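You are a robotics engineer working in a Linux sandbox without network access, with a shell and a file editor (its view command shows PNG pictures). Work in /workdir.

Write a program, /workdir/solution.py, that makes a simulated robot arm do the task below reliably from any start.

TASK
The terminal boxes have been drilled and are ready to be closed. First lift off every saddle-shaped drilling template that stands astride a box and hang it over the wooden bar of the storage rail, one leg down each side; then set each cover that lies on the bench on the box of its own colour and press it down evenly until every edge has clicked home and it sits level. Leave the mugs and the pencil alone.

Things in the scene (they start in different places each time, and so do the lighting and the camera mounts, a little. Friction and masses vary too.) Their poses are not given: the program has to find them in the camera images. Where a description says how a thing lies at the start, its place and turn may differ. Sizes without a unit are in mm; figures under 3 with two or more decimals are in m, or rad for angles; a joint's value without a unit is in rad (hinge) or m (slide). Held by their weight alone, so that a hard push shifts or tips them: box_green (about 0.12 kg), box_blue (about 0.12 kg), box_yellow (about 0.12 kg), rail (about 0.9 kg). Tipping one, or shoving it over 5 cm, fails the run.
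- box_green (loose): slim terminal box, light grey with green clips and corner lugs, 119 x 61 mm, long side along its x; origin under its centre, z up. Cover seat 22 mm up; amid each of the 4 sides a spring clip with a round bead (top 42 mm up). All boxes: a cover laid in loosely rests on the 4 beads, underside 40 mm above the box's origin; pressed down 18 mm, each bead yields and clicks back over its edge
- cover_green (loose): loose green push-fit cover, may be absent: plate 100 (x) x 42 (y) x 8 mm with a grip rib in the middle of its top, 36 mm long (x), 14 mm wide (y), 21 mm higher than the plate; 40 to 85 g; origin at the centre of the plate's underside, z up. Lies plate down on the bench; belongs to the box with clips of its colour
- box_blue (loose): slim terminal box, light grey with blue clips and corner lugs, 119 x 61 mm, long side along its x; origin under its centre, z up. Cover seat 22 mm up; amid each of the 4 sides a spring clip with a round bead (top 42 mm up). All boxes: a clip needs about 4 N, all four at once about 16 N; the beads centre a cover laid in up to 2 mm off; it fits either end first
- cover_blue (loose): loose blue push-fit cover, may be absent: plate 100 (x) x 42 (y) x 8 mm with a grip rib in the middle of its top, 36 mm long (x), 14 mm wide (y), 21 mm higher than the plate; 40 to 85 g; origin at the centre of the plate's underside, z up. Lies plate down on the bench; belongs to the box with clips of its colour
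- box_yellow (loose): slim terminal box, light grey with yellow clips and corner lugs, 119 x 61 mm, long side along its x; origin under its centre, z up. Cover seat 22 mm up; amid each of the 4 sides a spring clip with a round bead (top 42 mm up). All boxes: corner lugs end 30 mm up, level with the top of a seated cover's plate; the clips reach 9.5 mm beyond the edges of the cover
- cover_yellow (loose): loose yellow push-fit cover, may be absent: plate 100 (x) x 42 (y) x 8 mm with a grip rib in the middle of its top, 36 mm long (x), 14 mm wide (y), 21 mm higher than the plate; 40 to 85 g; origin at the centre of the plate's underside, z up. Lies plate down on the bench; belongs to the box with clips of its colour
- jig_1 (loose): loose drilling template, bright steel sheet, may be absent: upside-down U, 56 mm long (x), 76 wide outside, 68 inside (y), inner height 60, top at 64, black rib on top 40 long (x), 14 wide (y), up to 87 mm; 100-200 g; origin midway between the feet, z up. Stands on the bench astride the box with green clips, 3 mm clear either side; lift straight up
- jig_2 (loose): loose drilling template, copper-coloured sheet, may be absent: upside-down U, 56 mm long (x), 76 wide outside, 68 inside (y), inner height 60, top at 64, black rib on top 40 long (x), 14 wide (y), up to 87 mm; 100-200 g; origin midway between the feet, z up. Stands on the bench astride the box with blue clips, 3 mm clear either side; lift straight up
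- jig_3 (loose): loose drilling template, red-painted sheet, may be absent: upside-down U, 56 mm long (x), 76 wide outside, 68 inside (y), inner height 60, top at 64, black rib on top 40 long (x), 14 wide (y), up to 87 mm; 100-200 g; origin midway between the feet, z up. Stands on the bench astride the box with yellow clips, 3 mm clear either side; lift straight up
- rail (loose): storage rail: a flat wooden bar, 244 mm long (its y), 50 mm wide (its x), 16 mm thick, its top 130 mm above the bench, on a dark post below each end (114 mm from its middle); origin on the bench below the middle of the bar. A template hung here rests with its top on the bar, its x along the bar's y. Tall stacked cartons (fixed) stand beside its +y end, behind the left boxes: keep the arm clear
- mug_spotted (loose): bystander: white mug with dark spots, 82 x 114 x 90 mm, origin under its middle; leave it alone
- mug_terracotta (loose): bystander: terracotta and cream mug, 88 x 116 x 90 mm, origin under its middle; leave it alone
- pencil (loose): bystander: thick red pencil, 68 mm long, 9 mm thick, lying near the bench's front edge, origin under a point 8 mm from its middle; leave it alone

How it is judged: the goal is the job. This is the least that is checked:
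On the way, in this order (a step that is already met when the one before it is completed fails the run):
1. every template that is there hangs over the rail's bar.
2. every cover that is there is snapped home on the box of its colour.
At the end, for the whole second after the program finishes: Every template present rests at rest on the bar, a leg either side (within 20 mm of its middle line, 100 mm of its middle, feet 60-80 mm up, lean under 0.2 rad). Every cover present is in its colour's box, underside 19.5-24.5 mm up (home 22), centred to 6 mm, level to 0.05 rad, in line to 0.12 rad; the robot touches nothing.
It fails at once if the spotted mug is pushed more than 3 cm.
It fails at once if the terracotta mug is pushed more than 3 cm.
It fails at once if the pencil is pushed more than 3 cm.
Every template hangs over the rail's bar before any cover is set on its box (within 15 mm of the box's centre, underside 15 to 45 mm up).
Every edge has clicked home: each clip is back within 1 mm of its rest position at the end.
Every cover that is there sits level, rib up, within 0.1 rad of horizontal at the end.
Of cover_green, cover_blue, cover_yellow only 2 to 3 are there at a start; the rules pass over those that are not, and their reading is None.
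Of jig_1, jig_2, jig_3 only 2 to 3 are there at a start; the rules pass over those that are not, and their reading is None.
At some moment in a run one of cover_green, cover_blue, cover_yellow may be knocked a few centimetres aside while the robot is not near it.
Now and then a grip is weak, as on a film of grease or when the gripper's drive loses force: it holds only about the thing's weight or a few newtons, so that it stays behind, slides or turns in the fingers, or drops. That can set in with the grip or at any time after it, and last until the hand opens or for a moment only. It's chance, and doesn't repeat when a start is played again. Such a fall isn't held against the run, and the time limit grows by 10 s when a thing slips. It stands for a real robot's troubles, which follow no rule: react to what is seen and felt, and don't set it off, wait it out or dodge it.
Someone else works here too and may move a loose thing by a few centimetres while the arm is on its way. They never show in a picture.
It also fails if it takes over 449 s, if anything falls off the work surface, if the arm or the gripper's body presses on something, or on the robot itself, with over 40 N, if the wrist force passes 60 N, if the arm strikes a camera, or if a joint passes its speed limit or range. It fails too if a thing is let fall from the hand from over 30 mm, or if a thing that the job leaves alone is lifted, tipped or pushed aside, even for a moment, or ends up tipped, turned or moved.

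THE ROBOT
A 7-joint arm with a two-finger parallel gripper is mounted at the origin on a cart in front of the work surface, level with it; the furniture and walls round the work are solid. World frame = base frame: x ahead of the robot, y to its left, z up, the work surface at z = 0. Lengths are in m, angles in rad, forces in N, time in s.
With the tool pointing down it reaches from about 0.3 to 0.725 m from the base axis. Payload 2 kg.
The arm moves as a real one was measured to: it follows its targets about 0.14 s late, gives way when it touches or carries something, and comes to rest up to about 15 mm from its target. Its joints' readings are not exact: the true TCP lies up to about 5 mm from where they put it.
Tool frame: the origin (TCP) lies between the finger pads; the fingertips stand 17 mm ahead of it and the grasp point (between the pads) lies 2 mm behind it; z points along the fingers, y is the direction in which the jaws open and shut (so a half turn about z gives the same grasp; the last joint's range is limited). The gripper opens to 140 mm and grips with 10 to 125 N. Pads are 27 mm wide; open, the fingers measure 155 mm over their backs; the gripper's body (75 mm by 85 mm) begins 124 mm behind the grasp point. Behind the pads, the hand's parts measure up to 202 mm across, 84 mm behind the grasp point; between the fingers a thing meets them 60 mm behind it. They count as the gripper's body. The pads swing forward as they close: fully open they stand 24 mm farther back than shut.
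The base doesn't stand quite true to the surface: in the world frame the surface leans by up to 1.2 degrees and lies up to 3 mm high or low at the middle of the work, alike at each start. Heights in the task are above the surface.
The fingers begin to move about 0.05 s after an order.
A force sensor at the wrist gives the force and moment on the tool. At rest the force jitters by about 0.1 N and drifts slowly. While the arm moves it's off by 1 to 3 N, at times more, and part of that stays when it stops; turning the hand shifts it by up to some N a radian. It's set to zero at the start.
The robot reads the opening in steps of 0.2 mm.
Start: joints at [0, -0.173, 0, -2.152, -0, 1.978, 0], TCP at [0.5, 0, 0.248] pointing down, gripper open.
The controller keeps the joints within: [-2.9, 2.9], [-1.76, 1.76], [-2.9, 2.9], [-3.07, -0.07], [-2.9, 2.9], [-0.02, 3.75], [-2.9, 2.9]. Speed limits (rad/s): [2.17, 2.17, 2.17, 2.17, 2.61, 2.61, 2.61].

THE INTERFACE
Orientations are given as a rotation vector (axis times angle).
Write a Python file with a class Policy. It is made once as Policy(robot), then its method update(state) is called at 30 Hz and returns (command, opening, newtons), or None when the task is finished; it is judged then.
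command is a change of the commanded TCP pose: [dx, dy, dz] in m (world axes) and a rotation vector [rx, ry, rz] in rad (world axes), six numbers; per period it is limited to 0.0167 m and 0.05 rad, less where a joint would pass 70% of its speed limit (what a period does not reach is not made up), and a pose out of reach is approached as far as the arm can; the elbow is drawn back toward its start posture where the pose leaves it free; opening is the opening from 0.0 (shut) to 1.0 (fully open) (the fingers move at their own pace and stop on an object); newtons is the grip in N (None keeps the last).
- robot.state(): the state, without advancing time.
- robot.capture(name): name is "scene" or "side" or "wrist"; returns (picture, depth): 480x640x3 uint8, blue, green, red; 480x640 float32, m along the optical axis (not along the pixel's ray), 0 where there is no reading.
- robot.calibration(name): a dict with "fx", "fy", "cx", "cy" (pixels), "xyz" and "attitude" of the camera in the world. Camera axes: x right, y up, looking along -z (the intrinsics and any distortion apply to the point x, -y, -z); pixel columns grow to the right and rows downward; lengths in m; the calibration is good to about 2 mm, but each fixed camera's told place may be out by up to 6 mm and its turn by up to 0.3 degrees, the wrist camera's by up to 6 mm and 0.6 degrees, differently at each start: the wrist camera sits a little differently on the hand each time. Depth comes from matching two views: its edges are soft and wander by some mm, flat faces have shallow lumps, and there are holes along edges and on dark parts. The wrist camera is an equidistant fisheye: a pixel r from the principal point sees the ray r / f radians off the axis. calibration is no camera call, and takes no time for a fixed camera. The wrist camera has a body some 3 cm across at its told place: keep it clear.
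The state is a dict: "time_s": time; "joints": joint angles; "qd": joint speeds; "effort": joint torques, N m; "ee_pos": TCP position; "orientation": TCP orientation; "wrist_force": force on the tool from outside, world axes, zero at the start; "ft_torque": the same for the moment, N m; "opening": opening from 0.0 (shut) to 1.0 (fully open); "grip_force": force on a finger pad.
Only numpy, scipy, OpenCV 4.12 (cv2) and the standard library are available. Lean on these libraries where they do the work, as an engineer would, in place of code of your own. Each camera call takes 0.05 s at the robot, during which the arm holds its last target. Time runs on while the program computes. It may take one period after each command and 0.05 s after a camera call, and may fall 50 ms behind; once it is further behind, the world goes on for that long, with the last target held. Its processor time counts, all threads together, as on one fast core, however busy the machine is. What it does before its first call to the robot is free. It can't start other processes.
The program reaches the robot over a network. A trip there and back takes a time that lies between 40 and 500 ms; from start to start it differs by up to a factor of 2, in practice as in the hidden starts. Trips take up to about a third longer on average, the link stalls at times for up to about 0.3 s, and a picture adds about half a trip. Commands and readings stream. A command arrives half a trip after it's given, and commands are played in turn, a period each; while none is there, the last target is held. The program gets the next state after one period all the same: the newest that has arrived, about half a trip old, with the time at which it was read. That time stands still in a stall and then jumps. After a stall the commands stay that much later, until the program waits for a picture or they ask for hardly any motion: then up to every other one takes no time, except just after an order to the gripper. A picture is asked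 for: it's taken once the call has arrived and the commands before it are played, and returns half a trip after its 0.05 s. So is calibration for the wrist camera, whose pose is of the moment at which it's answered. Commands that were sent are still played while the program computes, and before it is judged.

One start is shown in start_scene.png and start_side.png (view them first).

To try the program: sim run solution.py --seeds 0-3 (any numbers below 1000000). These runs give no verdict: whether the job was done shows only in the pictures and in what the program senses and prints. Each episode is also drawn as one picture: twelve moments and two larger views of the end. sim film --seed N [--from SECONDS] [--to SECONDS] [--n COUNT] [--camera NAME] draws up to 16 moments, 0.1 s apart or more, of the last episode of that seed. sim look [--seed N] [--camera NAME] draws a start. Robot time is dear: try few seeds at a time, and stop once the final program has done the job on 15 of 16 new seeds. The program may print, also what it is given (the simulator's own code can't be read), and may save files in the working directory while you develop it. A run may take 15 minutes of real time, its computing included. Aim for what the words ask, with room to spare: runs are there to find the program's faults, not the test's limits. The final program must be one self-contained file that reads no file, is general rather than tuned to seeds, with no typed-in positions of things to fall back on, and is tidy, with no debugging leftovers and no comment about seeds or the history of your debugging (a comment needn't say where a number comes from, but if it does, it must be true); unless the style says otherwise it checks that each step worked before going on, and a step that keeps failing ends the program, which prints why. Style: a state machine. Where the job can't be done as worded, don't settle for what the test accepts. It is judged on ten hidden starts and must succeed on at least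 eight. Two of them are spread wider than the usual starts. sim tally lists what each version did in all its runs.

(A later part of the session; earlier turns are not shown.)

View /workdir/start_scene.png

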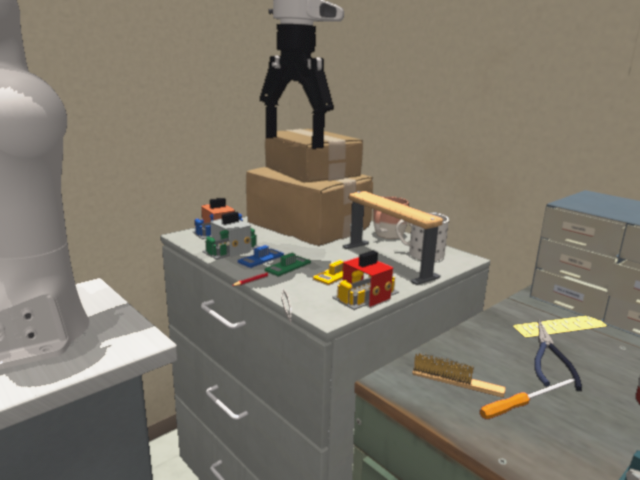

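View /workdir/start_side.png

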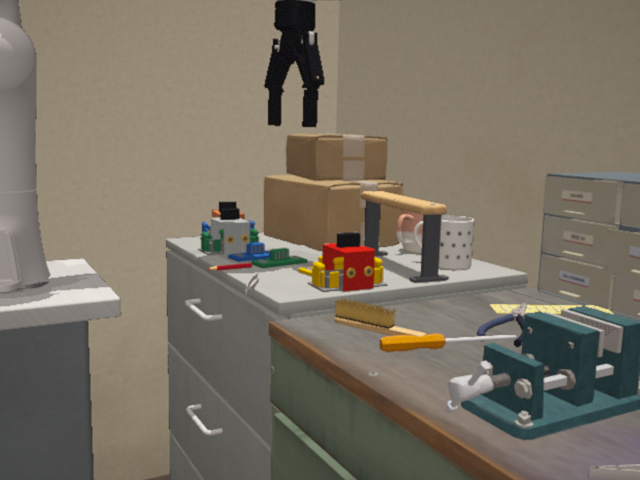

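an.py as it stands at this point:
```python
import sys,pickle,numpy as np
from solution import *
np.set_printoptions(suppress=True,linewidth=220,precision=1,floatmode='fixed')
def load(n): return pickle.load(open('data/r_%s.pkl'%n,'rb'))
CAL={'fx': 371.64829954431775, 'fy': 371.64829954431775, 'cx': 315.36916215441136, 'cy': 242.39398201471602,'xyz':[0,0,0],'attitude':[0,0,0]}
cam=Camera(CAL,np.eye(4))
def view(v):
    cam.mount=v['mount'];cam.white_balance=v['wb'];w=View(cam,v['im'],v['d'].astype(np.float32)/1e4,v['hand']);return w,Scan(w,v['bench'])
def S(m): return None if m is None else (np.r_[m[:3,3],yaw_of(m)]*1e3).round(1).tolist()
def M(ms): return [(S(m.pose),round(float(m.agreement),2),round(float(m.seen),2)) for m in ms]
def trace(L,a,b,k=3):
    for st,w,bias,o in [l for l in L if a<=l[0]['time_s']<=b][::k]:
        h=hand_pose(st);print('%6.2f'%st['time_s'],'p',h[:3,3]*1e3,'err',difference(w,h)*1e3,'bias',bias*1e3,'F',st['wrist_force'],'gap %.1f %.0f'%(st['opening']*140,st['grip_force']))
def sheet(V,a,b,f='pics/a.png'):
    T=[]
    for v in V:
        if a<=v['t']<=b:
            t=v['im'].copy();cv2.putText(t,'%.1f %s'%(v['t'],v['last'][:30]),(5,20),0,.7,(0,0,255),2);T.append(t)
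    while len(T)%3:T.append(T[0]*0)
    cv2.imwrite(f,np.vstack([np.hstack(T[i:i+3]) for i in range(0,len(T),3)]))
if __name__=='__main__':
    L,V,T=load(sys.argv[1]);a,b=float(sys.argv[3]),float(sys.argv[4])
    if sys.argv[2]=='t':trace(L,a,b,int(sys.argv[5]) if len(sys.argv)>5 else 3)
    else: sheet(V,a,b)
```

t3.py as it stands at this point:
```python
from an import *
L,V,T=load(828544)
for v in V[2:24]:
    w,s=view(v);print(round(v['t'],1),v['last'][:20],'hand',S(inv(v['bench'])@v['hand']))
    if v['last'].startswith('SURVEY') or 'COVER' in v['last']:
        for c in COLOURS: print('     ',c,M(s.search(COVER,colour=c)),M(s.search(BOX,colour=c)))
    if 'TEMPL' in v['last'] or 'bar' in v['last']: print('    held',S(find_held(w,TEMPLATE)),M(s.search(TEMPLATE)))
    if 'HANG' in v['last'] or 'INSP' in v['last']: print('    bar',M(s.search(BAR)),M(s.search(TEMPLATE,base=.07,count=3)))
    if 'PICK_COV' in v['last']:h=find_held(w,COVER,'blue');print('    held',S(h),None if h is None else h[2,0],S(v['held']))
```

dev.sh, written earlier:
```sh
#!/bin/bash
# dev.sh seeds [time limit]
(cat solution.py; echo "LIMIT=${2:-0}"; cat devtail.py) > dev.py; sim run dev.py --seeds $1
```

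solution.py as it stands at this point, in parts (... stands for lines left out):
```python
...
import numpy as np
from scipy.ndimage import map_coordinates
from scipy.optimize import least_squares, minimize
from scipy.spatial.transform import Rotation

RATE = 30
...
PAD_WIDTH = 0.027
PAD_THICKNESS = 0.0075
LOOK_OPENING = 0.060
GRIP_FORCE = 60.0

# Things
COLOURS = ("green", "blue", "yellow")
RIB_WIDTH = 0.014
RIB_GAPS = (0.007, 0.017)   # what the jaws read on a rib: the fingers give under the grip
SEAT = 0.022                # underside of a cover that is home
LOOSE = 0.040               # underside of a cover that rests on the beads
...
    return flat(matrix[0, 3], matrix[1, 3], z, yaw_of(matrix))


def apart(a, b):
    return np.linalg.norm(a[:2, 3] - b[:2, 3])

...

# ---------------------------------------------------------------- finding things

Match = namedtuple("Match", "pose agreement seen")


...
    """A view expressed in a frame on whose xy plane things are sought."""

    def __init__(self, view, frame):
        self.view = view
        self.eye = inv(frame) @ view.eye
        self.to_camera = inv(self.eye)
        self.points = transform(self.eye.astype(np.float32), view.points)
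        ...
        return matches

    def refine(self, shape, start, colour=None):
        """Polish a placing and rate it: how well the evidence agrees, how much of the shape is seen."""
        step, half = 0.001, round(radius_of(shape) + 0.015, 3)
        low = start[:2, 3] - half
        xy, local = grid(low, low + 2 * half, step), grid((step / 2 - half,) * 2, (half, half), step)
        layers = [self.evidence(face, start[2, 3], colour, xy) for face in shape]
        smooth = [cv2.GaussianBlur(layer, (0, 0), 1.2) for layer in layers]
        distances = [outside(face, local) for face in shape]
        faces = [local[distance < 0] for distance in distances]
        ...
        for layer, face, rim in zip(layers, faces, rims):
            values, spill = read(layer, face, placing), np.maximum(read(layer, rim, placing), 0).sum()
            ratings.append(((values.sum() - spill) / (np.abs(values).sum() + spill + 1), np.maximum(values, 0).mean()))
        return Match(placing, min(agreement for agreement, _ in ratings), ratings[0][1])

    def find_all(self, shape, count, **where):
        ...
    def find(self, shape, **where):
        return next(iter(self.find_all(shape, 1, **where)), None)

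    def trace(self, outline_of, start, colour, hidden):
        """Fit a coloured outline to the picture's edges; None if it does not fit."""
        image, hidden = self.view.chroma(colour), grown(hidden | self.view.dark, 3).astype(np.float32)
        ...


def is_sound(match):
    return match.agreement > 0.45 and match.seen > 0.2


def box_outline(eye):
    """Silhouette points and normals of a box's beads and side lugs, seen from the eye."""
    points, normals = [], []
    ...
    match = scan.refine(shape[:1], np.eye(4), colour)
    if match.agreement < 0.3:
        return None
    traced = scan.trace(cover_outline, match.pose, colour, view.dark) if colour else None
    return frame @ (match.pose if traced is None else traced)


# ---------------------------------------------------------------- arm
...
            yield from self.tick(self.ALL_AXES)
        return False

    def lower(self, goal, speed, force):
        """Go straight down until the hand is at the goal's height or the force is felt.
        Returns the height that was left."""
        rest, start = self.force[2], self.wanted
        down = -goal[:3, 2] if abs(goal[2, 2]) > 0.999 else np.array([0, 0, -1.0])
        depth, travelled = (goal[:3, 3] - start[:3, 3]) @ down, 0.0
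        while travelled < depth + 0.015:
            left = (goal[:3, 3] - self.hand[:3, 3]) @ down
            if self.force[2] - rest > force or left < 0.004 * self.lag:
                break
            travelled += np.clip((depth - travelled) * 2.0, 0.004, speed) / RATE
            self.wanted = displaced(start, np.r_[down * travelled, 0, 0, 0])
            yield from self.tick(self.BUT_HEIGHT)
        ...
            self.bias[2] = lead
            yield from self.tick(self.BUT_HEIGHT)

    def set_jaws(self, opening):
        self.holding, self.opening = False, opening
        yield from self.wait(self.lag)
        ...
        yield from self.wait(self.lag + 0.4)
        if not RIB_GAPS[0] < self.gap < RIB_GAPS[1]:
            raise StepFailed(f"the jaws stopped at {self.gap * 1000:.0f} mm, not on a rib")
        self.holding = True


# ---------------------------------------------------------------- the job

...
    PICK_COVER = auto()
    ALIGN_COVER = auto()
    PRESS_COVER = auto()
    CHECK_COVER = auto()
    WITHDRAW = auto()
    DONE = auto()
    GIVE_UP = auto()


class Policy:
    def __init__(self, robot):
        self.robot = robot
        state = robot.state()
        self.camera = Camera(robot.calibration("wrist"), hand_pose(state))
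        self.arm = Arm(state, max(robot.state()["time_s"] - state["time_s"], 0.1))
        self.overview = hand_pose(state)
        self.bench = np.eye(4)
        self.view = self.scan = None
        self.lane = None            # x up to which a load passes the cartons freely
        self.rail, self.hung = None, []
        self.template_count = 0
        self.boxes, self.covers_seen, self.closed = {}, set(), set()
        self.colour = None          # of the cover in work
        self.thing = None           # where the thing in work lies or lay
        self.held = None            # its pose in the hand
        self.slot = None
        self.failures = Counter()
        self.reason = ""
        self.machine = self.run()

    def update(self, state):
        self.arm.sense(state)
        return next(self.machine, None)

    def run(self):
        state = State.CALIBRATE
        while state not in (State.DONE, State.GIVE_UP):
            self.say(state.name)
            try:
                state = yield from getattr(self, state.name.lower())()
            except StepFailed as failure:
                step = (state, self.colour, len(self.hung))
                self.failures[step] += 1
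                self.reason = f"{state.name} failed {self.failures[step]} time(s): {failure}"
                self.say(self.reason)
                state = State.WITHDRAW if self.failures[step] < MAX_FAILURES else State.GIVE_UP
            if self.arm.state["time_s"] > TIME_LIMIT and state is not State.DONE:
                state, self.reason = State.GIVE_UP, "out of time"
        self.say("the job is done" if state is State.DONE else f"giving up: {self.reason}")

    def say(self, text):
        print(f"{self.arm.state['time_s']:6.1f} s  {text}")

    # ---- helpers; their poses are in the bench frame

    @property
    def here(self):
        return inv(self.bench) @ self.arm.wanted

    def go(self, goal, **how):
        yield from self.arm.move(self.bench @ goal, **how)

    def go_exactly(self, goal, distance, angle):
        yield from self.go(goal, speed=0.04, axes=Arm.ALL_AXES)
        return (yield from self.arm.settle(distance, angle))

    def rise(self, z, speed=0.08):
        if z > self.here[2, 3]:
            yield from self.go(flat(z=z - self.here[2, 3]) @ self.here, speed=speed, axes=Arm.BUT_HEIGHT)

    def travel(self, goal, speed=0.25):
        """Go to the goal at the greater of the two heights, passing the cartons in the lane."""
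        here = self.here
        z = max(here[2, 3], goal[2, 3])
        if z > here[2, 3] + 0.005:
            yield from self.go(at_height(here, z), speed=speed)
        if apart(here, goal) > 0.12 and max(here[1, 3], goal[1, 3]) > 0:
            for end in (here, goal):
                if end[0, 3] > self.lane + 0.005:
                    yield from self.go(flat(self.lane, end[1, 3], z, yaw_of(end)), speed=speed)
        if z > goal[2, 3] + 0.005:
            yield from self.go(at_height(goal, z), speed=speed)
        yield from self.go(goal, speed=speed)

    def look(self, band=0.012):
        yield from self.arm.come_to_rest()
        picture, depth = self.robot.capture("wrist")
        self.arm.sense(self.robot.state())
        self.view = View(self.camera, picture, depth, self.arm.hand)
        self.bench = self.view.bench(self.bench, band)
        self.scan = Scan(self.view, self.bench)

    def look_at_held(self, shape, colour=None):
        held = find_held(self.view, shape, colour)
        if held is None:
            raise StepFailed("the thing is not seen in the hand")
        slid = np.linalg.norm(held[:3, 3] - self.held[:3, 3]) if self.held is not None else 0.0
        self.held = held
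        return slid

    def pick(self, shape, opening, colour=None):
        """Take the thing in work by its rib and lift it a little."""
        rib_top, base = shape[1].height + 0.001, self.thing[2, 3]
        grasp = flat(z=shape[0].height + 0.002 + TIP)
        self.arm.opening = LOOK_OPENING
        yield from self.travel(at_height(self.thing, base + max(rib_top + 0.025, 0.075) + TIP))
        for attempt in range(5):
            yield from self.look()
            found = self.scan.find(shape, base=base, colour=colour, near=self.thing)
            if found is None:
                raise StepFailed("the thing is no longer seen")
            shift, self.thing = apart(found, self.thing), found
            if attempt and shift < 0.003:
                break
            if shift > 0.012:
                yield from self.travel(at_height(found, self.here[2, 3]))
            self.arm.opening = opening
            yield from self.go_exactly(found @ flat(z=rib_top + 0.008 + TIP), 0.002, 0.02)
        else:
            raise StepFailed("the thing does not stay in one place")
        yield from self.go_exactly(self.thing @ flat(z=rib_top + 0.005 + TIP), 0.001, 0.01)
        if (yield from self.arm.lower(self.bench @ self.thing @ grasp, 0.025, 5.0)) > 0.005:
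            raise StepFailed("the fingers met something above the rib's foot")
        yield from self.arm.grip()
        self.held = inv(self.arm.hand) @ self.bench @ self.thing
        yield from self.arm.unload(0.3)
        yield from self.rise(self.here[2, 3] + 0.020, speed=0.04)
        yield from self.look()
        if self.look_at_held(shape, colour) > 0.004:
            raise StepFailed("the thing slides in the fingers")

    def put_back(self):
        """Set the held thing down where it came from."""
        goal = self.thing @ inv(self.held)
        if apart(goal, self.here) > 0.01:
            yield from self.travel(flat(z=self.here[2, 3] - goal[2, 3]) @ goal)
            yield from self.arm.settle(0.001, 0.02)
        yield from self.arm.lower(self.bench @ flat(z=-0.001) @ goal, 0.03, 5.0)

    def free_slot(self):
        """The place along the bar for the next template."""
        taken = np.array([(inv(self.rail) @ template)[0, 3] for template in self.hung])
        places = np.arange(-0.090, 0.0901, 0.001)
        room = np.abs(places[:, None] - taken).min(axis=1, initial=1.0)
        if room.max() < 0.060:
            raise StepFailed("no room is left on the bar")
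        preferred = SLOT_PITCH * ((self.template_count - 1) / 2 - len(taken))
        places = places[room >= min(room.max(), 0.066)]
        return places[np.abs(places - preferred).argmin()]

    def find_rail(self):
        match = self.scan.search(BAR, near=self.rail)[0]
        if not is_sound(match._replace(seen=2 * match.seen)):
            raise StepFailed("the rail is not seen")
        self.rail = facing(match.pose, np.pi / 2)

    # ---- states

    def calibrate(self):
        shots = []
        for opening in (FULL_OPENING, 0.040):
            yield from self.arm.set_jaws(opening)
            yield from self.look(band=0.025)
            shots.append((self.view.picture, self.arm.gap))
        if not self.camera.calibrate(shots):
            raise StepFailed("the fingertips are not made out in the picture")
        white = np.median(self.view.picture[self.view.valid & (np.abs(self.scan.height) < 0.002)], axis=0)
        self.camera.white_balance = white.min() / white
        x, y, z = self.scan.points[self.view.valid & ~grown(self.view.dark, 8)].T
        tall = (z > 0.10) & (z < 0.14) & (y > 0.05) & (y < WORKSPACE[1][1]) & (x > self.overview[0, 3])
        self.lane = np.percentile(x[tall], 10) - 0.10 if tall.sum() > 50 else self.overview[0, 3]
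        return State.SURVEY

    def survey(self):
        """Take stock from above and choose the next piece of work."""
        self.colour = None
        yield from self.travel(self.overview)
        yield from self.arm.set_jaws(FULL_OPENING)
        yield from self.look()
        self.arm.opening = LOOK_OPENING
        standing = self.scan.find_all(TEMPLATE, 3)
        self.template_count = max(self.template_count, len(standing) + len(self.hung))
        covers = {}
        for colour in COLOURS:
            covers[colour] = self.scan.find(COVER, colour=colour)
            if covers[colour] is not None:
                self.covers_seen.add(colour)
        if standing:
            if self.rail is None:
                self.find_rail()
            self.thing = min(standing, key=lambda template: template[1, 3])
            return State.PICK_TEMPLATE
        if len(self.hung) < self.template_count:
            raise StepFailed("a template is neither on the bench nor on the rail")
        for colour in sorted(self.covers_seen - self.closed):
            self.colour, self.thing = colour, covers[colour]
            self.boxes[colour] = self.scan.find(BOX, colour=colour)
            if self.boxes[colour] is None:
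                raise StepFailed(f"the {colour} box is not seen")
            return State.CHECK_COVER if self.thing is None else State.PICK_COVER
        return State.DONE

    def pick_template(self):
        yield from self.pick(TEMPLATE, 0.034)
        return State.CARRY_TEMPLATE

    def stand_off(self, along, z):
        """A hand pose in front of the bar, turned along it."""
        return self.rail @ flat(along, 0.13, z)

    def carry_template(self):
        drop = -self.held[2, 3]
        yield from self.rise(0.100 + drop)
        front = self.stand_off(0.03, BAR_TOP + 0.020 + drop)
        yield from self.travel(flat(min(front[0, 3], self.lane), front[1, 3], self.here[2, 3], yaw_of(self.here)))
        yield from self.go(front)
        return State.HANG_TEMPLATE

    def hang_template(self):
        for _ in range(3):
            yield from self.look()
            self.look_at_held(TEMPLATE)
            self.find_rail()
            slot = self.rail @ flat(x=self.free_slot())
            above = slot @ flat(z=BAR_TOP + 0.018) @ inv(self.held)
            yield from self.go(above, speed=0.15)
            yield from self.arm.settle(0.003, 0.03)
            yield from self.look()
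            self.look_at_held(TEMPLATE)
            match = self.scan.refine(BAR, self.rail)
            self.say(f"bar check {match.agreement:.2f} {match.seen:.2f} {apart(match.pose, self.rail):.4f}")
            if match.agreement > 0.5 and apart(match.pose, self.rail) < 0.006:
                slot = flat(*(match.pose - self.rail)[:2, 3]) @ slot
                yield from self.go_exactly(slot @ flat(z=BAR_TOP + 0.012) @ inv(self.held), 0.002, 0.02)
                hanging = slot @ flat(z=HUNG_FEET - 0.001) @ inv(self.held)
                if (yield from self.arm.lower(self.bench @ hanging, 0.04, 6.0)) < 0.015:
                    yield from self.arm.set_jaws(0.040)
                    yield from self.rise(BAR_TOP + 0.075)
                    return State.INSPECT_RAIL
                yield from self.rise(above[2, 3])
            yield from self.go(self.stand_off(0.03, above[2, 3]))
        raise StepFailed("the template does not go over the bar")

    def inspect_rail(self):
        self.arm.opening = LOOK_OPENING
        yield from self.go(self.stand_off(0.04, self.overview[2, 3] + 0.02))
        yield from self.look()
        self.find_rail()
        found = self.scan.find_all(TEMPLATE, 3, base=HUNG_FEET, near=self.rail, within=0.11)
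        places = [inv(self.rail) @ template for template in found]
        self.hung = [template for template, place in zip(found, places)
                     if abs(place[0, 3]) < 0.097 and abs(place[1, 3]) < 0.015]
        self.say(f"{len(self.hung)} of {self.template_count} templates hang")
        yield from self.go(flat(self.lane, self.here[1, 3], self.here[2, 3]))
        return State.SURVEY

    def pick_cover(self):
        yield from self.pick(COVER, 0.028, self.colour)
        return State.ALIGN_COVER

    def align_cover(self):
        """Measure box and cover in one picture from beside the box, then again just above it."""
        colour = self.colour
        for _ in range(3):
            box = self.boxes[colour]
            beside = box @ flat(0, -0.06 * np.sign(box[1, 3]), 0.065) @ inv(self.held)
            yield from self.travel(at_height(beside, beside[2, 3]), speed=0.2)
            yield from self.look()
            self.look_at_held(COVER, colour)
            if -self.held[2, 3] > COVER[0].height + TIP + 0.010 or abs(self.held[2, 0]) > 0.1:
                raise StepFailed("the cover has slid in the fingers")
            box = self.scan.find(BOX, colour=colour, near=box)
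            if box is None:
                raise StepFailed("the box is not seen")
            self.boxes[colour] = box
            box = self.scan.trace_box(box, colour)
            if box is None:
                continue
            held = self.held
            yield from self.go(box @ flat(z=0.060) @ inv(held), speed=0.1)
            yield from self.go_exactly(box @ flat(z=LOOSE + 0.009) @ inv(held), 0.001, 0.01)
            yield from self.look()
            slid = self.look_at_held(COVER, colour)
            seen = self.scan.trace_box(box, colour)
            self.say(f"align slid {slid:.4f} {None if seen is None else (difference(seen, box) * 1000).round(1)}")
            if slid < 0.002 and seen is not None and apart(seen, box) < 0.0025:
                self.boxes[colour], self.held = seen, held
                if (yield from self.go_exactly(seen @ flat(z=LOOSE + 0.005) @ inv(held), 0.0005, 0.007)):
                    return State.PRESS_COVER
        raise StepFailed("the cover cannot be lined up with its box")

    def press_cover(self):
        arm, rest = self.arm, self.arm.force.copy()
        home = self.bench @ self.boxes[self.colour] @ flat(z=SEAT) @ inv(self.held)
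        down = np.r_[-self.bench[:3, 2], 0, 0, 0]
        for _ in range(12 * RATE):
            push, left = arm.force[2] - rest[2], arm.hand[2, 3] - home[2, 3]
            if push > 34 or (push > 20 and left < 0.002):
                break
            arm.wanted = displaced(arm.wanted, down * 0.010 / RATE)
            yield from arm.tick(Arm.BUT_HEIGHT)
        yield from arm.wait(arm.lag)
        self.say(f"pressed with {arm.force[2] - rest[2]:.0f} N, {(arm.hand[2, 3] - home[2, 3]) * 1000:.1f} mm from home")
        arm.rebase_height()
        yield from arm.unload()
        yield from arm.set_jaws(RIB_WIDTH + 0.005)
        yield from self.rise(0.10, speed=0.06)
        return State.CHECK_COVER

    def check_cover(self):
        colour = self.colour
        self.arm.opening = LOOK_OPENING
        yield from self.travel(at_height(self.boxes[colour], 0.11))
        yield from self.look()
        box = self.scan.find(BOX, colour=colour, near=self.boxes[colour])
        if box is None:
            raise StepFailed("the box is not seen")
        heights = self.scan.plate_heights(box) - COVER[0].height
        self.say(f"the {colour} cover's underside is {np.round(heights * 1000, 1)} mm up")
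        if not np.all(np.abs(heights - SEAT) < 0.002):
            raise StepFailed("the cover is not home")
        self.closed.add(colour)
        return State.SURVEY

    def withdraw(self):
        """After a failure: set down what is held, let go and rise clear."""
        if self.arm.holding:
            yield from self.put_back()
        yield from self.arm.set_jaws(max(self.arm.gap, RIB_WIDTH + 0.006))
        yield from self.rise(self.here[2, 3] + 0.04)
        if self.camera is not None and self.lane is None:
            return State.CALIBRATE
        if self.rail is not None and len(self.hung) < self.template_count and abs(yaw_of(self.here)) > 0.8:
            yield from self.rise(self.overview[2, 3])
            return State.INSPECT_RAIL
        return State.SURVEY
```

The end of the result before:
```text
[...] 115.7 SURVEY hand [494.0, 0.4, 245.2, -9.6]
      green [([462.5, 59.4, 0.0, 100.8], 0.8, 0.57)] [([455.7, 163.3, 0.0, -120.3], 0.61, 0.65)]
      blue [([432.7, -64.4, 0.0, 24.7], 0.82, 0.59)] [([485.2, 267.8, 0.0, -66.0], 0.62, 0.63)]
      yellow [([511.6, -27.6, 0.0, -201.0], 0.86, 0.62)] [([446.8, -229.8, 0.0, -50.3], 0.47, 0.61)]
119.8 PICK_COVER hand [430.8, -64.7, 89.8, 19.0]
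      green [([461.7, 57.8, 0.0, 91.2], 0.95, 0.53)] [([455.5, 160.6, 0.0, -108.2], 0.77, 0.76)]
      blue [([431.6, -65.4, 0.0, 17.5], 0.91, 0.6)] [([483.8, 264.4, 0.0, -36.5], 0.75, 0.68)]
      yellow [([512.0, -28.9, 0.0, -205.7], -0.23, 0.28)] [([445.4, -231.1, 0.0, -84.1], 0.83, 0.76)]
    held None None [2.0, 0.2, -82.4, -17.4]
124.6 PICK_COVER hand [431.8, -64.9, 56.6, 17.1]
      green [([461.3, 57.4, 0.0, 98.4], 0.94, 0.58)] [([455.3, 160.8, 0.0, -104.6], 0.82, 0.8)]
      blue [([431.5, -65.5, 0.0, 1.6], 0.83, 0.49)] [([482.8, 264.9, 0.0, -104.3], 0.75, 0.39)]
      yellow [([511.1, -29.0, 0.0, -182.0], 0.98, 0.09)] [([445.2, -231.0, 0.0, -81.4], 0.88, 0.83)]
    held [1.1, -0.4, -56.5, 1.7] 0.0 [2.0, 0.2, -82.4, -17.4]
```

```bash
cd /workdir; cat > t3.py <<'E'
from an import *
L,V,T=load(828544)
for v in V[22:]:
    w,s=view(v)
    if 'PICK_COV' in v['last']:
        h=find_held(w,COVER,'blue');m=s.search(COVER,colour='blue');print(round(v['t'],1),'hand',S(inv(v['bench'])@v['hand']),'held',S(h),None if h is None else h[2,0],S(v['held']),M(m),S(s.trace(cover_outline,facing(m[0].pose,0),'blue',w.dark)))
E
python3 t3.py
```

```text
119.8 hand [430.8, -64.7, 89.8, 19.0] held None None [2.0, 0.2, -82.4, -17.4] [([431.6, -65.4, 0.0, 17.5], 0.91, 0.6)] [432.9, -65.3, 0.0, 18.2]
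124.6 hand [431.8, -64.9, 56.6, 17.1] held [1.1, -0.4, -56.5, 1.7] 0.0 [2.0, 0.2, -82.4, -17.4] [([431.5, -65.5, 0.0, 1.6], 0.83, 0.49)] [432.7, -65.2, 0.0, 18.5]
140.3 hand [432.2, -59.4, 89.4, -11.1] held None None [2.0, 0.2, -82.4, -17.4] [([431.9, -64.5, 0.0, 0.1], 0.85, 0.62)] [433.3, -64.8, 0.0, 1.4]
145.1 hand [432.5, -65.1, 56.7, -0.4] held [0.9, 0.1, -56.6, 2.8] 0.0 [2.0, 0.2, -82.4, -17.4] [([432.5, -65.4, 0.0, 3.3], 0.83, 0.47)] [433.2, -65.0, 0.0, 2.5]
154.2 hand [435.6, -64.8, 38.8, -1.5] held [-2.1, 0.2, -38.3, 2.1] 0.0 [0.2, -1.3, -26.1, 0.4] [([433.5, -64.5, 0.0, -1.2], 0.88, 0.36)] [434.0, -64.5, 0.0, -0.0]
164.0 hand [432.3, -58.6, 89.4, -12.1] held None None [-2.0, 0.2, -38.4, 2.0] [([432.5, -64.4, 0.0, 3.4], 0.84, 0.61)] [433.7, -64.3, 0.0, 0.9]
168.8 hand [433.4, -64.7, 56.7, 0.7] held [0.2, 0.1, -56.7, -1.6] 0.0 [-2.0, 0.2, -38.4, 2.0] [([432.5, -64.5, 0.0, 0.3], 0.86, 0.47)] [433.5, -64.5, 0.0, -0.8]
184.9 hand [432.4, -59.5, 89.3, -11.3] held None None [-2.0, 0.2, -38.4, 2.0] [([432.5, -65.5, 0.0, -1.1], 0.79, 0.62)] [434.1, -65.4, 0.0, -7.1]
189.7 hand [433.6, -65.8, 56.8, -2.7] held [0.5, 0.3, -56.8, -1.3] 0.0 [-2.0, 0.2, -38.4, 2.0] [([432.5, -65.5, 0.0, -0.1], 0.84, 0.47)] [433.9, -65.4, 0.0, -3.9]
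205.1 hand [433.2, -60.6, 89.3, -11.0] held None None [-2.0, 0.2, -38.4, 2.0] [([433.4, -66.2, 0.0, 7.1], 0.84, 0.61)] [434.6, -66.2, 0.0, 2.2]
211.1 hand [429.1, -64.5, 54.5, 0.1] held [5.7, -1.9, -54.8, 5.7] 0.0 [-2.0, 0.2, -38.4, 2.0] [([433.5, -66.4, 0.0, 3.0], 0.82, 0.45)] [434.5, -66.1, 0.0, 6.7]
```

```bash
cd /workdir; python3 an.py 828544 t 151.3 156.3 4 | cut -c1-30,115-
```

```text
151.31 p [433.2 -64.0  28.7] e.2] gap 28.0 0
151.43 p [432.4 -63.9  28.1] e.1] gap 28.0 0
151.58 p [431.6 -63.8  27.6] e -0.0] gap 28.0 0
151.71 p [431.3 -63.7  27.4] e -0.1] gap 28.0 0
151.84 p [431.2 -63.8  27.3] e.9] gap 14.0 2
151.98 p [431.8 -63.9  27.7] e  1.1] gap 10.9 60
152.12 p [431.8 -63.9  27.6] e -0.3] gap 12.6 26
152.25 p [431.4 -63.8  27.4] e  0.2] gap 13.8 2
152.37 p [431.3 -63.8  27.4] e.1] gap 13.8 2
152.52 p [431.4 -63.8  27.4] e.1] gap 13.8 2
152.64 p [431.3 -63.8  27.4] e -0.0] gap 13.8 2
152.78 p [431.4 -63.8  27.4] e.1] gap 13.8 2
152.91 p [431.3 -63.8  27.3] e 0.1 0.0] gap 13.8 2
153.05 p [431.4 -63.8  27.4] e2  0.3 -0.1] gap 13.8 2
153.18 p [432.1 -64.0  28.3] e2  0.7 -0.4] gap 13.8 2
153.31 p [433.5 -64.3  31.5] e5  0.1 -0.1] gap 13.8 2
153.43 p [434.6 -64.6  35.8] e 0.5 0.6] gap 13.8 1
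153.57 p [435.3 -64.8  39.4] e1  0.3  0.4] gap 13.8 2
153.71 p [435.5 -64.9  40.3] e1  0.4  0.2] gap 13.8 2
154.32 p [435.5 -64.9  40.3] e  0.1] gap 13.8 2
154.47 p [435.5 -64.9  40.3] e  0.2] gap 13.8 2
154.59 p [435.5 -64.9  40.3] e  0.2] gap 13.8 2
154.73 p [435.4 -64.9  40.2] e  0.1] gap 13.8 2
154.86 p [435.1 -64.9  40.1] e.1] gap 13.8 2
155.01 p [434.2 -64.9  39.9] e.6] gap 13.8 2
155.12 p [433.5 -64.8  39.7] e  0.4] gap 13.8 2
155.26 p [432.8 -64.7  39.5] e  0.1] gap 13.8 2
155.41 p [432.0 -64.7  39.3] e.2] gap 13.8 2
155.53 p [431.5 -64.8  39.2] e.0] gap 17.8 0
155.67 p [431.1 -64.9  39.1] e.2] gap 20.1 0
155.80 p [431.0 -64.9  39.1] e.1] gap 20.1 0
155.94 p [431.0 -64.9  39.1] e 0.2 0.2] gap 20.1 0
156.07 p [430.4 -64.8  38.9] e 0.5 0.3] gap 20.1 0
156.20 p [429.5 -64.8  40.7] e4  0.6 -0.8] gap 20.1 0
```

```bash
cd /workdir; python3 - <<'E'
s=open('solution.py').read()
def rep(a,b):
    global s
    assert s.count(a)==1,a
    s=s.replace(a,b)
rep("from scipy.spatial.transform","from scipy.spatial import cKDTree\nfrom scipy.spatial.transform")
rep('Match = namedtuple("Match", "pose agreement seen")','Match = namedtuple("Match", "pose agreement seen rib")')
rep("return Match(placing, min(agreement for agreement, _ in ratings), ratings[0][1])","return Match(placing, *ratings[0], rib=ratings[-1][0])")
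rep("how well the evidence agrees, how much of the shape is seen.","how well the evidence agrees with the main face, how much\n        of that face is seen, and how well the top face agrees.")
rep("return match.agreement > 0.45 and match.seen > 0.2","return match.agreement > 0.4 and match.seen > 0.2 and match.rib > -0.1")
rep("(0, 0), 1.2) for layer","(0, 0), 1.5) for layer")
rep('''def apart(a, b):''','''def lean_of(matrix):
    return np.arccos(min(matrix[2, 2], 1.0))


def apart(a, b):''')
rep('''        self.view = view
        self.eye = inv(frame)''','''        self.view, self.frame = view, frame
        self.eye = inv(frame)''')
rep('''    def trace(self, outline_of''','''    def find_leaning(self, shape, colour=None, near=None, besides=()):
        """A thing that rests on something else, perhaps aslant: it is sought on every flat patch."""
        view, top = self.view, shape[0].height
        mask = view.valid & ~view.dark & (self.height > top / 2) & (self.height < (0.08 if colour else 0.21))
        mask &= view.colours[colour] if colour else ~(view.colours["green"] | view.colours["blue"])
        points = self.points[::2, ::2][mask[::2, ::2]].astype(float)
        points = points[np.all((points[:, :2] > WORKSPACE[0]) & (points[:, :2] < WORKSPACE[1]), axis=1)]
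        if near is not None:
            points = points[np.linalg.norm(points[:, :2] - near[:2, 3], axis=1) < 0.09]
        for centre, normal in flat_patches(points, radius_of(shape))[:14]:
            axis = np.cross((0, 0, 1), normal)
            frame = pose(centre, axis / np.sinc(np.arccos(min(normal[2], 1.0)) / np.pi)) @ flat(z=-top)
            match = Scan(view, self.frame @ frame).search(shape, colour=colour, near=np.eye(4), within=0.05)[0]
            found = facing(frame @ match.pose, 0)
            if is_sound(match) and match.rib > 0.1 and all(apart(found, other) > 0.02 for other in besides):
                return found
        return None

    def free_spot(self, shape, near):
        """The nearest bare patch of bench that takes the shape and leaves room for the hand."""
        step, (_, _, length, width) = 0.002, shape[0].patches[0]
        xy = grid(*WORKSPACE, step)
        bare = self.evidence(Face(0.0, 0.003, []), 0.0, None, xy) > 0.5
        bare = cv2.morphologyEx(np.uint8(bare), cv2.MORPH_CLOSE, np.ones((2, 2), np.uint8))
        room = cv2.erode(bare, np.ones((round(width / step) + 8, round(length / step) + 8), np.uint8),
                         borderValue=0) > 0
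        spots = xy[room]
        tall = self.points[self.view.valid & ~grown(self.view.dark, 8) & (self.height > 0.08) & (self.height < 0.17)]
        if len(spots) and len(tall):
            spots = spots[cKDTree(tall[::5, :2]).query(spots)[0] > 0.085]
        if not len(spots):
            return None
        return flat(*spots[np.linalg.norm(spots - near[:2, 3], axis=1).argmin()])

    def trace(self, outline_of''')
rep('''def box_outline(eye):''','''def flat_patches(points, radius):
    """(centre, normal) of the upward flat patches that are not much larger than the radius, largest first."""
    def plane(group):
        centre = group.mean(axis=0)
        spread, axes = np.linalg.eigh(np.cov((group - centre).T))
        return centre, axes[:, 0] * np.sign(axes[2, 0]), np.sqrt(np.abs(spread))

    patches, used = [], np.zeros(len(points), bool)
    tree = cKDTree(points)
    for seed in range(0, len(points), max(len(points) // 400, 1)):
        group = points[tree.query_ball_point(points[seed], 0.010)]
        if used[seed] or len(group) < 12:
            continue
        centre, normal, spread = plane(group)
        if normal[2] < 0.7 or spread[0] > 0.001 or spread[1] < 0.003:
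            continue
        for reach in (0.02, radius, 1.3 * radius, 1.3 * radius):
            around = np.array(tree.query_ball_point(centre, reach))
            members = around[np.abs((points[around] - centre) @ normal) < 0.0015]
            if len(members) < 12:
                break
            centre, normal, spread = plane(points[members])
        used[members] = True
        if len(members) > 40 and normal[2] > 0.7 and spread[1] > 0.006:
            patches.append((len(members), centre, normal))
    return [(centre, normal) for _, centre, normal in sorted(patches, key=lambda patch: -patch[0])]


def box_outline(eye):''')
rep('''    traced = scan.trace(cover_outline, match.pose, colour, view.dark) if colour else None
    return frame @ (match.pose if traced is None else traced)
''','''    centred = flat(x=match.pose[0, 3])
    traced = scan.trace(cover_outline, centred, colour, view.dark) if colour else None
    return frame @ (centred if traced is None else traced)


def sag(held, shape):
    """How far a held thing's plate is below the fingertips."""
    return -(held @ flat(z=shape[0].height))[2, 3] - TIP
''')
rep('''        down = -goal[:3, 2] if abs(goal[2, 2]) > 0.999 else np.array([0, 0, -1.0])
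        depth, travelled = (goal[:3, 3] - start[:3, 3]) @ down, 0.0
''','''        depth, travelled = (goal[:3, 3] - start[:3, 3]) @ down, 0.0
''')
rep("def lower(self, goal, speed, force):","def lower(self, goal, down, speed, force):")
rep("np.clip((depth - travelled) * 2.0, 0.004, speed)","np.clip((depth - travelled) * 3.0, 0.005, speed)")
rep("left < 0.004 * self.lag","left < 0.005 * self.lag")
rep('''    def set_jaws(self''','''    def press(self, home, down):
        """Push down until the hand is at the height of home and feels the seat, or meets too much."""
        rest = self.force[2]
        for _ in range(10 * RATE):
            push, left = self.force[2] - rest, self.hand[2, 3] - home[2, 3]
            if push > PRESS_LIMIT or (push > PRESS_HOME and left < 0.002):
                break
            self.wanted = displaced(self.wanted, np.r_[down * 0.010 / RATE, 0, 0, 0])
            yield from self.tick(self.BUT_HEIGHT)
        yield from self.wait(self.lag)
        self.rebase_height()
        yield from self.unload()

    def set_jaws(self''')
rep("GRIP_FORCE = 60.0\n","GRIP_FORCE = 60.0\nPRESS_HOME, PRESS_LIMIT = 20.0, 33.0\n")
rep('''        self.holding = True

''','''        if self.state["grip_force"] < GRIP_FORCE / 2:
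            raise StepFailed("the grip is weak")
        self.holding = True

''')
rep("    CHECK_COVER = auto()\n","    CHECK_COVER = auto()\n    PRESS_AGAIN = auto()\n")
a=s.index('class Policy:')
s=s[:a]+'''class Policy:
    """Each state is a generator method that yields commands and returns the next state."""

    def __init__(self, robot):
        self.robot = robot
        state = robot.state()
        self.camera = Camera(robot.calibration("wrist"), hand_pose(state))
        self.arm = Arm(state, max(robot.state()["time_s"] - state["time_s"], 0.1))
        self.overview = hand_pose(state)
        self.bench = np.eye(4)
        self.view = self.scan = None
        self.bench_scan = self.rail_scan = None
        self.lane = None            # x up to which a load passes the cartons freely
        self.rail, self.hung, self.standing = None, [], []
        self.template_count = LEAST_COUNT
        self.boxes, self.covers_seen, self.closed = {}, set(), set()
        self.colour = None          # of the cover in work; None while it is a template
        self.thing = None           # where the thing in work lies or lay
        self.held = None            # its pose in the hand
        self.failures = Counter()
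        self.failed_state, self.reason = None, ""
        self.machine = self.run()

    def update(self, state):
        self.arm.sense(state)
        if state["time_s"] > TIME_LIMIT:
            self.say("giving up: out of time")
            return None
        return next(self.machine, None)

    def run(self):
        state = State.CALIBRATE
        while state not in (State.DONE, State.GIVE_UP):
            self.say(state.name)
            try:
                state = yield from getattr(self, state.name.lower())()
            except StepFailed as failure:
                step = (state, len(self.hung), len(self.closed))
                self.failures[step] += 1
                self.failed_state = state
                self.reason = f"{state.name} failed {self.failures[step]} time(s): {failure}"
                self.say(self.reason)
                state = State.WITHDRAW
        self.say("the job is done" if state is State.DONE else f"giving up: {self.reason}")

    def say(self, text):
        print(f"{self.arm.state['time_s']:6.1f} s  {text}")

    # ---- helpers; their poses are in the bench frame

    @property
    def here(self):
        return inv(self.bench) @ self.arm.wanted

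    @property
    def shape(self):
        return COVER if self.colour else TEMPLATE

    def go(self, goal, **how):
        yield from self.arm.move(self.bench @ goal, **how)

    def go_exactly(self, goal, distance, angle=0.02):
        yield from self.go(goal, speed=0.05, axes=Arm.ALL_AXES)
        return (yield from self.arm.settle(distance, angle))

    def rise(self, z, speed=0.08):
        if z > self.here[2, 3]:
            yield from self.go(flat(z=z - self.here[2, 3]) @ self.here, speed=speed, axes=Arm.BUT_HEIGHT)

    def lower(self, goal, speed, force):
        return (yield from self.arm.lower(self.bench @ goal, -self.bench[:3, 2], speed, force))

    def travel(self, goal, speed=0.25):
        """Go to the goal at the greater of the two heights, passing the cartons in the lane."""
        here = self.here
        z = max(here[2, 3], goal[2, 3])
        if z > here[2, 3] + 0.005:
            yield from self.go(flat(z=z - here[2, 3]) @ here, speed=speed)
        if apart(here, goal) > 0.12 and max(here[1, 3], goal[1, 3]) > 0:
            for end in (here, goal):
                if end[0, 3] > self.lane + 0.01 and end is not self.overview:
                    yield from self.go(flat(self.lane, end[1, 3], z, yaw_of(end)), speed=speed)
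        if z > goal[2, 3] + 0.005:
            yield from self.go(flat(z=z - goal[2, 3]) @ goal, speed=speed)
        yield from self.go(goal, speed=speed)

    def look(self, band=0.012):
        yield from self.arm.come_to_rest()
        picture, depth = self.robot.capture("wrist")
        self.arm.sense(self.robot.state())
        self.view = View(self.camera, picture, depth, self.arm.hand)
        self.bench = self.view.bench(self.bench, band)
        self.scan = Scan(self.view, self.bench)

    def find_held(self):
        held = find_held(self.view, self.shape, self.colour)
        if held is None:
            raise StepFailed("the thing is not seen in the hand")
        return held

    def find_again(self):
        """The thing in work, in the latest picture."""
        found = self.scan.find(self.shape, colour=self.colour, near=self.thing)
        if found is None:
            found = self.scan.find_leaning(self.shape, self.colour, near=self.thing, besides=self.hung)
        elif self.colour:
            traced = self.scan.trace(cover_outline, found, self.colour, self.view.dark)
            found = found if traced is None else traced
        if found is None:
            raise StepFailed("the thing is no longer seen")
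        return facing(found, yaw_of(self.thing))

    def find_box(self):
        box = self.scan.find(BOX, colour=self.colour, near=self.boxes.get(self.colour))
        if box is None:
            self.boxes.pop(self.colour, None)
            raise StepFailed(f"the {self.colour} box is not seen")
        self.boxes[self.colour] = box
        return box

    def find_rail(self):
        match = self.scan.search(BAR, near=self.rail)[0]
        if not is_sound(match):
            raise StepFailed("the rail is not seen")
        self.rail = facing(match.pose, np.pi / 2)

    def over_rib(self, clearance):
        """The upright hand pose with the fingertips this far above the foot of the thing's rib."""
        plate, rib = (self.thing @ flat(z=face.height) for face in self.shape)
        middle = (plate[:2, 3] + rib[:2, 3]) / 2
        return flat(*middle, plate[2, 3] + 0.02 * lean_of(self.thing) + clearance + TIP, yaw_of(self.thing))

    def pick(self, opening):
        """Take the thing in work by its rib and lift it a little."""
        rib = self.shape[1].height - self.shape[0].height
        self.arm.opening = LOOK_OPENING
        above = self.over_rib(rib + 0.030)
        yield from self.travel(at_height(above, max(above[2, 3], 0.075 + TIP)))
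        for attempt in range(5):
            yield from self.look()
            before, self.thing = self.thing, self.find_again()
            if attempt and apart(before, self.thing) < 0.004:
                break
            if apart(before, self.thing) > 0.012:
                yield from self.travel(at_height(self.thing, max(self.here[2, 3], above[2, 3])))
            self.arm.opening = opening + 0.03 * lean_of(self.thing)
            yield from self.go_exactly(self.over_rib(rib + 0.012), 0.002)
        else:
            raise StepFailed("the thing does not stay in one place")
        self.thing = self.thing @ flat(yaw=(inv(self.thing) @ before)[1, 0] / 2)
        yield from self.go_exactly(self.over_rib(rib + 0.006), 0.001)
        if (yield from self.lower(self.over_rib(0.002), 0.03, 5.0)) > 0.006:
            raise StepFailed("the fingers met something above the rib's foot")
        yield from self.arm.grip()
        self.held = inv(self.arm.hand) @ self.bench @ self.thing
        yield from self.rise(self.here[2, 3] + 0.018, speed=0.04)
        yield from self.look()
        gripped, self.held = self.held, self.find_held()
        if sag(self.held, self.shape) > sag(gripped, self.shape) + 0.003 + 0.02 * lean_of(self.thing):
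            raise StepFailed("the thing slides in the fingers")
        if self.arm.state["grip_force"] < GRIP_FORCE / 2:
            raise StepFailed("the grip has gone weak")

    def set_down(self):
        """Put the held thing back, or on a bare patch if it did not lie on the bench or has gone far."""
        place = self.thing
        if place[2, 3] > 0.003 or lean_of(place) > 0.03 or (not self.colour and apart(place, self.here) > 0.01):
            spot = self.bench_scan.free_spot(self.shape, self.here)
            place = place if spot is None else spot
        goal = at_height(place, place[2, 3] - self.held[2, 3]) @ flat(x=-self.held[0, 3])
        if apart(goal, self.here) > 0.01:
            yield from self.travel(at_height(goal, max(self.here[2, 3], goal[2, 3] + 0.07)), speed=0.15)
            yield from self.arm.settle(0.002, 0.03)
        yield from self.lower(flat(z=-0.001) @ goal, 0.04, 5.0)

    def free_slot(self):
        """The place along the bar for the next template."""
        taken = np.array([(inv(self.rail) @ template)[0, 3] for template in self.hung])
        places = np.arange(-0.090, 0.0901, 0.001)
        room = np.abs(places[:, None] - taken).min(axis=1, initial=1.0)
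        if room.max() < 0.060:
            raise StepFailed("no room is left on the bar")
        preferred = SLOT_PITCH * ((self.template_count - 1) / 2 - len(taken))
        places = places[room >= min(room.max(), 0.066)]
        return places[np.abs(places - preferred).argmin()]

    def find_hung(self):
        found = self.scan.find_all(TEMPLATE, 3, base=HUNG_FEET, near=self.rail, within=0.12)
        self.hung = []
        for template in found:
            along, across = (inv(self.rail) @ template)[:2, 3]
            if abs(along) < 0.097 and abs(across) < 0.015 and all(apart(template, t) > 0.03 for t in self.hung):
                self.hung.append(template)

    def before_bar(self, z):
        """The hand pose in front of the bar, turned along it, from which the whole bar is seen."""
        return self.rail @ flat(0.035, 0.14, z)

    # ---- states

    def calibrate(self):
        shots = []
        for opening in (FULL_OPENING, 0.040):
            yield from self.arm.set_jaws(opening)
            yield from self.look(band=0.025)
            shots.append((self.view.picture, self.arm.gap))
        if not self.camera.calibrate(shots):
            raise StepFailed("the fingertips are not made out in the picture")
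        white = np.median(self.view.picture[self.view.valid & (np.abs(self.scan.height) < 0.002)], axis=0)
        self.camera.white_balance = white.min() / white
        x, y, z = self.scan.points[self.view.valid & ~grown(self.view.dark, 8)].T
        tall = (z > 0.10) & (z < 0.14) & (y > 0.05) & (y < WORKSPACE[1][1]) & (x > self.overview[0, 3])
        self.lane = np.percentile(x[tall], 10) - 0.09 if tall.sum() > 50 else self.overview[0, 3]
        return State.SURVEY

    def survey(self):
        """Take stock from above and choose the next piece of work."""
        self.colour = None
        yield from self.travel(self.overview)
        yield from self.arm.set_jaws(FULL_OPENING)
        yield from self.look()
        self.arm.opening, self.bench_scan = LOOK_OPENING, self.scan
        if self.rail is None:
            self.find_rail()
        self.standing = sorted(self.scan.find_all(TEMPLATE, 3), key=lambda template: template[1, 3])
        self.template_count = min(max(self.template_count, len(self.standing) + len(self.hung)), len(COLOURS))
        if self.standing or len(self.hung) < self.template_count:
            self.thing = self.standing.pop(0) if self.standing else self.find_stray_template()
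            return State.PICK_TEMPLATE
        for self.colour in sorted(set(COLOURS) - self.closed):
            self.thing = self.scan.find(COVER, colour=self.colour)
            if self.thing is not None:
                self.covers_seen.add(self.colour)
                self.find_box()
                return State.PICK_COVER
        for self.colour in sorted(set(COLOURS) - self.closed):
            self.thing = self.scan.find_leaning(COVER, self.colour)
            if self.thing is not None:
                self.covers_seen.add(self.colour)
                return State.CHECK_COVER if apart(self.thing, self.find_box()) < 0.015 else State.PICK_COVER
        if self.covers_seen - self.closed or len(self.closed) < LEAST_COUNT:
            raise StepFailed("a cover is neither on its box nor to be seen rib up")
        return State.DONE

    def find_stray_template(self):
        scans = [scan for scan in (self.bench_scan, self.rail_scan) if scan is not None]
        for scan in scans:
            found = scan.find(TEMPLATE)
            if found is None:
                found = scan.find_leaning(TEMPLATE, besides=self.hung)
            if found is not None:
                return found
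        raise StepFailed("a template is neither on the rail nor to be seen rib up")

    def pick_template(self):
        yield from self.pick(0.034)
        return State.CARRY_TEMPLATE

    def carry_template(self):
        drop, start = -self.held[2, 3], self.here
        front = self.before_bar(BAR_TOP + 0.018 + drop)
        turning_place = flat(min(front[0, 3], self.lane), front[1, 3], 0, yaw_of(start))
        lane_start = flat(min(start[0, 3], self.lane), start[1, 3])
        path = [a + share * (b - a) for a, b in ((start, lane_start), (lane_start, turning_place), (turning_place, front))
                for share in np.linspace(0, 1, 20)]
        in_the_way = len(self.hung) + len(self.standing) + 1 < self.template_count or any(
            apart(spot, other) < min(apart(start, other) - 0.004, 0.11) for spot in path for other in self.standing)
        yield from self.rise((0.102 if in_the_way else 0.058) + drop)
        if start[2, 3] < BAR_TOP + drop - 0.07 or apart(start, self.rail) > 0.14:
            yield from self.travel(at_height(turning_place, self.here[2, 3]))
        else:
            yield from self.rise(BAR_TOP + 0.040 + drop)
        yield from self.go(front)
        return State.HANG_TEMPLATE

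    def hang_template(self):
        for _ in range(3):
            yield from self.look()
            self.held = self.find_held()
            self.find_rail()
            self.find_hung()
            slot = self.rail @ flat(x=self.free_slot())
            above = slot @ flat(z=BAR_TOP + 0.015) @ inv(self.held)
            yield from self.rise(above[2, 3] - 0.005)
            yield from self.go(above, speed=0.2)
            yield from self.look()
            self.held = self.find_held()
            match = self.scan.refine(BAR, self.rail)
            if match.agreement > 0.5 and apart(match.pose, self.rail) < 0.008:
                slot = flat(*(match.pose - self.rail)[:2, 3]) @ slot
                yield from self.go_exactly(slot @ flat(z=BAR_TOP + 0.010) @ inv(self.held), 0.002)
                if (yield from self.lower(slot @ flat(z=HUNG_FEET - 0.001) @ inv(self.held), 0.05, 6.0)) < 0.015:
                    yield from self.arm.set_jaws(0.040)
                    yield from self.rise(BAR_TOP + 0.075, speed=0.12)
                    return State.INSPECT_RAIL
                yield from self.rise(above[2, 3])
            self.say("the bar is not where it was seen")
            yield from self.go(self.before_bar(above[2, 3]))
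        raise StepFailed("the template does not go over the bar")

    def inspect_rail(self):
        self.arm.opening = LOOK_OPENING
        yield from self.go(self.before_bar(self.overview[2, 3] + 0.02))
        yield from self.look()
        self.find_rail()
        self.find_hung()
        self.rail_scan = self.scan
        self.say(f"{len(self.hung)} of {self.template_count} templates hang on the bar")
        yield from self.go(flat(self.lane, self.here[1, 3], self.overview[2, 3]))
        return State.SURVEY

    def pick_cover(self):
        yield from self.pick(0.028)
        return State.ALIGN_COVER

    def align_cover(self):
        """Measure box and cover in one picture from beside the box, then again just above it."""
        colour = self.colour
        for _ in range(4):
            if sag(self.held, COVER) > 0.010 or abs(self.held[2, 0]) > 0.1:
                raise StepFailed("the cover has slid or turned in the fingers")
            box = self.boxes[colour]
            yield from self.travel(box @ flat(0, -0.06 * np.sign(box[1, 3]), 0.062) @ inv(self.held), speed=0.2)
            yield from self.look()
            self.held = self.find_held()
            box = self.scan.trace_box(self.find_box(), colour)
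            if box is None or sag(self.held, COVER) > 0.010 or abs(self.held[2, 0]) > 0.1:
                continue
            yield from self.go(box @ flat(z=0.058) @ inv(self.held), speed=0.12)
            yield from self.go_exactly(box @ flat(z=LOOSE + 0.009) @ inv(self.held), 0.001)
            yield from self.look()
            held, seen = self.find_held(), self.scan.trace_box(box, colour)
            slid = difference(held, self.held)
            self.say(f"align slid {(slid*1e3).round(1)} {None if seen is None else (difference(seen, box) * 1000).round(1)}")
            if abs(slid[2]) > 0.0015 or abs(slid[4]) > 0.05:
                self.held = held
            elif seen is not None and apart(seen, box) < 0.0025:
                self.boxes[colour] = seen
                if (yield from self.go_exactly(seen @ flat(z=LOOSE + 0.005) @ inv(self.held), 0.0005, 0.012)):
                    return State.PRESS_COVER
        raise StepFailed("the cover cannot be lined up with its box")

    def press_cover(self):
        home = self.boxes[self.colour] @ flat(z=SEAT) @ inv(self.held)
        yield from self.arm.press(self.bench @ home, -self.bench[:3, 2])
        yield from self.arm.set_jaws(RIB_WIDTH + 0.005)
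        yield from self.rise(self.here[2, 3] + 0.05)
        return State.CHECK_COVER

    def check_cover(self):
        self.arm.opening = LOOK_OPENING
        yield from self.travel(at_height(self.boxes[self.colour], 0.11))
        yield from self.look()
        box = self.find_box()
        heights = self.scan.plate_heights(box) - COVER[0].height
        self.say(f"the {self.colour} cover's underside is {np.round(heights * 1000, 1)} mm up")
        if np.all(np.abs(heights - SEAT) < 0.002):
            self.closed.add(self.colour)
            return State.SURVEY
        self.thing = self.scan.find_leaning(COVER, self.colour, near=box)
        if self.thing is None:
            raise StepFailed("the cover is not on its box")
        if apart(self.thing, box) < 0.005 and np.nanmin(heights) < LOOSE - 0.004:
            return State.PRESS_AGAIN
        return State.PICK_COVER

    def press_again(self):
        """A cover that has clicked in only in part is pushed on its rib with the shut fingers."""
        step = (State.PRESS_AGAIN, self.colour)
        self.failures[step] += 1
        if self.failures[step] >= MAX_FAILURES:
            raise StepFailed("the cover does not go home")
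        box, reach = self.boxes[self.colour], COVER[1].height + 0.001 + TIP
        yield from self.arm.set_jaws(0.0)
        yield from self.go_exactly(box @ flat(z=LOOSE + 0.006 + reach), 0.001)
        yield from self.arm.press(self.bench @ box @ flat(z=SEAT + reach), -self.bench[:3, 2])
        yield from self.rise(self.here[2, 3] + 0.03)
        return State.CHECK_COVER

    def withdraw(self):
        """After a failure: set down what is held, let go and rise clear."""
        if self.arm.holding and self.failed_state is not State.WITHDRAW:
            yield from self.set_down()
        yield from self.arm.set_jaws(max(self.arm.gap, RIB_WIDTH + 0.006))
        if self.here[2, 3] < self.overview[2, 3] - 0.03:
            yield from self.rise(self.here[2, 3] + 0.03)
        if max(self.failures.values()) >= MAX_FAILURES:
            return State.GIVE_UP
        if self.lane is None:
            return State.CALIBRATE
        if self.rail is not None and not self.colour and self.failed_state is not State.PICK_TEMPLATE:
            yield from self.travel(flat(self.lane, self.rail[1, 3], self.overview[2, 3], yaw_of(self.here)))
            return State.INSPECT_RAIL
        return State.SURVEY
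'''
rep('''RIB_WIDTH = 0.014\n''','''LEAST_COUNT = 2             # of templates, and of covers\nRIB_WIDTH = 0.014\n''')
open('solution.py','w').write(s)
E
time ./dev.sh 1
```

```text
seed 1: stopped at 200.89 s: the program stopped with an error, or used up its computing time (200.89 s, 8.41 s of it while the program computed)
  peaks (forces smoothed over 0.04 s; joint_speed as a share of its limit): {'wrist_N': 25.4, 'joint_speed': 0.46}; upsets: ['cover_blue knocked at 44.1 s']
  printed:
    Traceback (most recent call last):
      File "/workdir/dev.py", line 1142, in update
        if r is None or (LIMIT and st['time_s']>LIMIT): s.dump(); return None
                                                        ~~~~~~^^
      File "/workdir/dev.py", line 1136, in dump
        pickle.dump((s.L,s.V,s.T),open('data/r_%d.pkl'%h,'wb')); print('LOG data/r_%d.pkl'%h)
        ~~~~~~~~~~~^^^^^^^^^^^^^^^^^^^^^^^^^^^^^^^^^^^^^^^^^^^^
    OSError: [Errno 27] File too large
       0.1 s  CALIBRATE
       2.7 s  SURVEY
       4.6 s  PICK_TEMPLATE
      15.5 s  CARRY_TEMPLATE
      20.1 s  HANG_TEMPLATE
      28.2 s  INSPECT_RAIL
      30.5 s  1 of 2 templates hang on the bar
      32.9 s  SURVEY
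      35.3 s  PICK_TEMPLATE
      45.2 s  PICK_TEMPLATE failed 1 time(s): the grip is weak
      45.2 s  WITHDRAW
      46.2 s  SURVEY
      50.5 s  PICK_TEMPLATE
      62.0 s  CARRY_TEMPLATE
      67.3 s  HANG_TEMPLATE
      75.7 s  INSPECT_RAIL
      78.1 s  2 of 2 templates hang on the bar
      80.5 s  SURVEY
      83.0 s  PICK_COVER
      93.7 s  ALIGN_COVER
     103.6 s  align slid [ 0.5  0.  -0.   0.   0.  -3.3] [-1.2  1.   0.   0.   0.  -8.1]
     104.3 s  PRESS_COVER
     112.2 s  CHECK_COVER
     113.9 s  the blue cover's underside is [22.2 22.4 22.2 22.4] mm up
     113.9 s  SURVEY
     118.3 s  PICK_COVER
     128.8 s  PICK_COVER failed 1 time(s): the thing slides in the fingers
     128.8 s  WITHDRAW
     131.1 s  SURVEY
     134.7 s  PICK_COVER
     145.3 s  ALIGN_COVER
     152.3 s  align slid [ 0.2  0.1 -0.   0.   0.   2.5] [-0.8  0.8  0.   0.   0.  -6.2]
     154.4 s  PRESS_COVER
     162.3 s  CHECK_COVER
     164.0 s  the green cover's underside is [22.4 22.3 22.4 22.3] mm up
     164.0 s  SURVEY
     167.7 s  PICK_COVER
     178.0 s  ALIGN_COVER
     185.4 s  align slid [ 0.7  0.1  0.1  0.   0.  14.5] [-0.2 -0.1  0.   0.   0.  -7.6]
     187.1 s  PRESS_COVER
     194.9 s  CHECK_COVER
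     196.6 s  the yellow cover's underside is [22.5 22.3 22.4 22.5] mm up
     196.6 s  SURVEY
     200.8 s  the job is done
seed 1 drawn, picture: /workdir/pics/film_11_1.png
1 run

real	3m40.310s
user	0m0.024s
sys	0m0.013s
```

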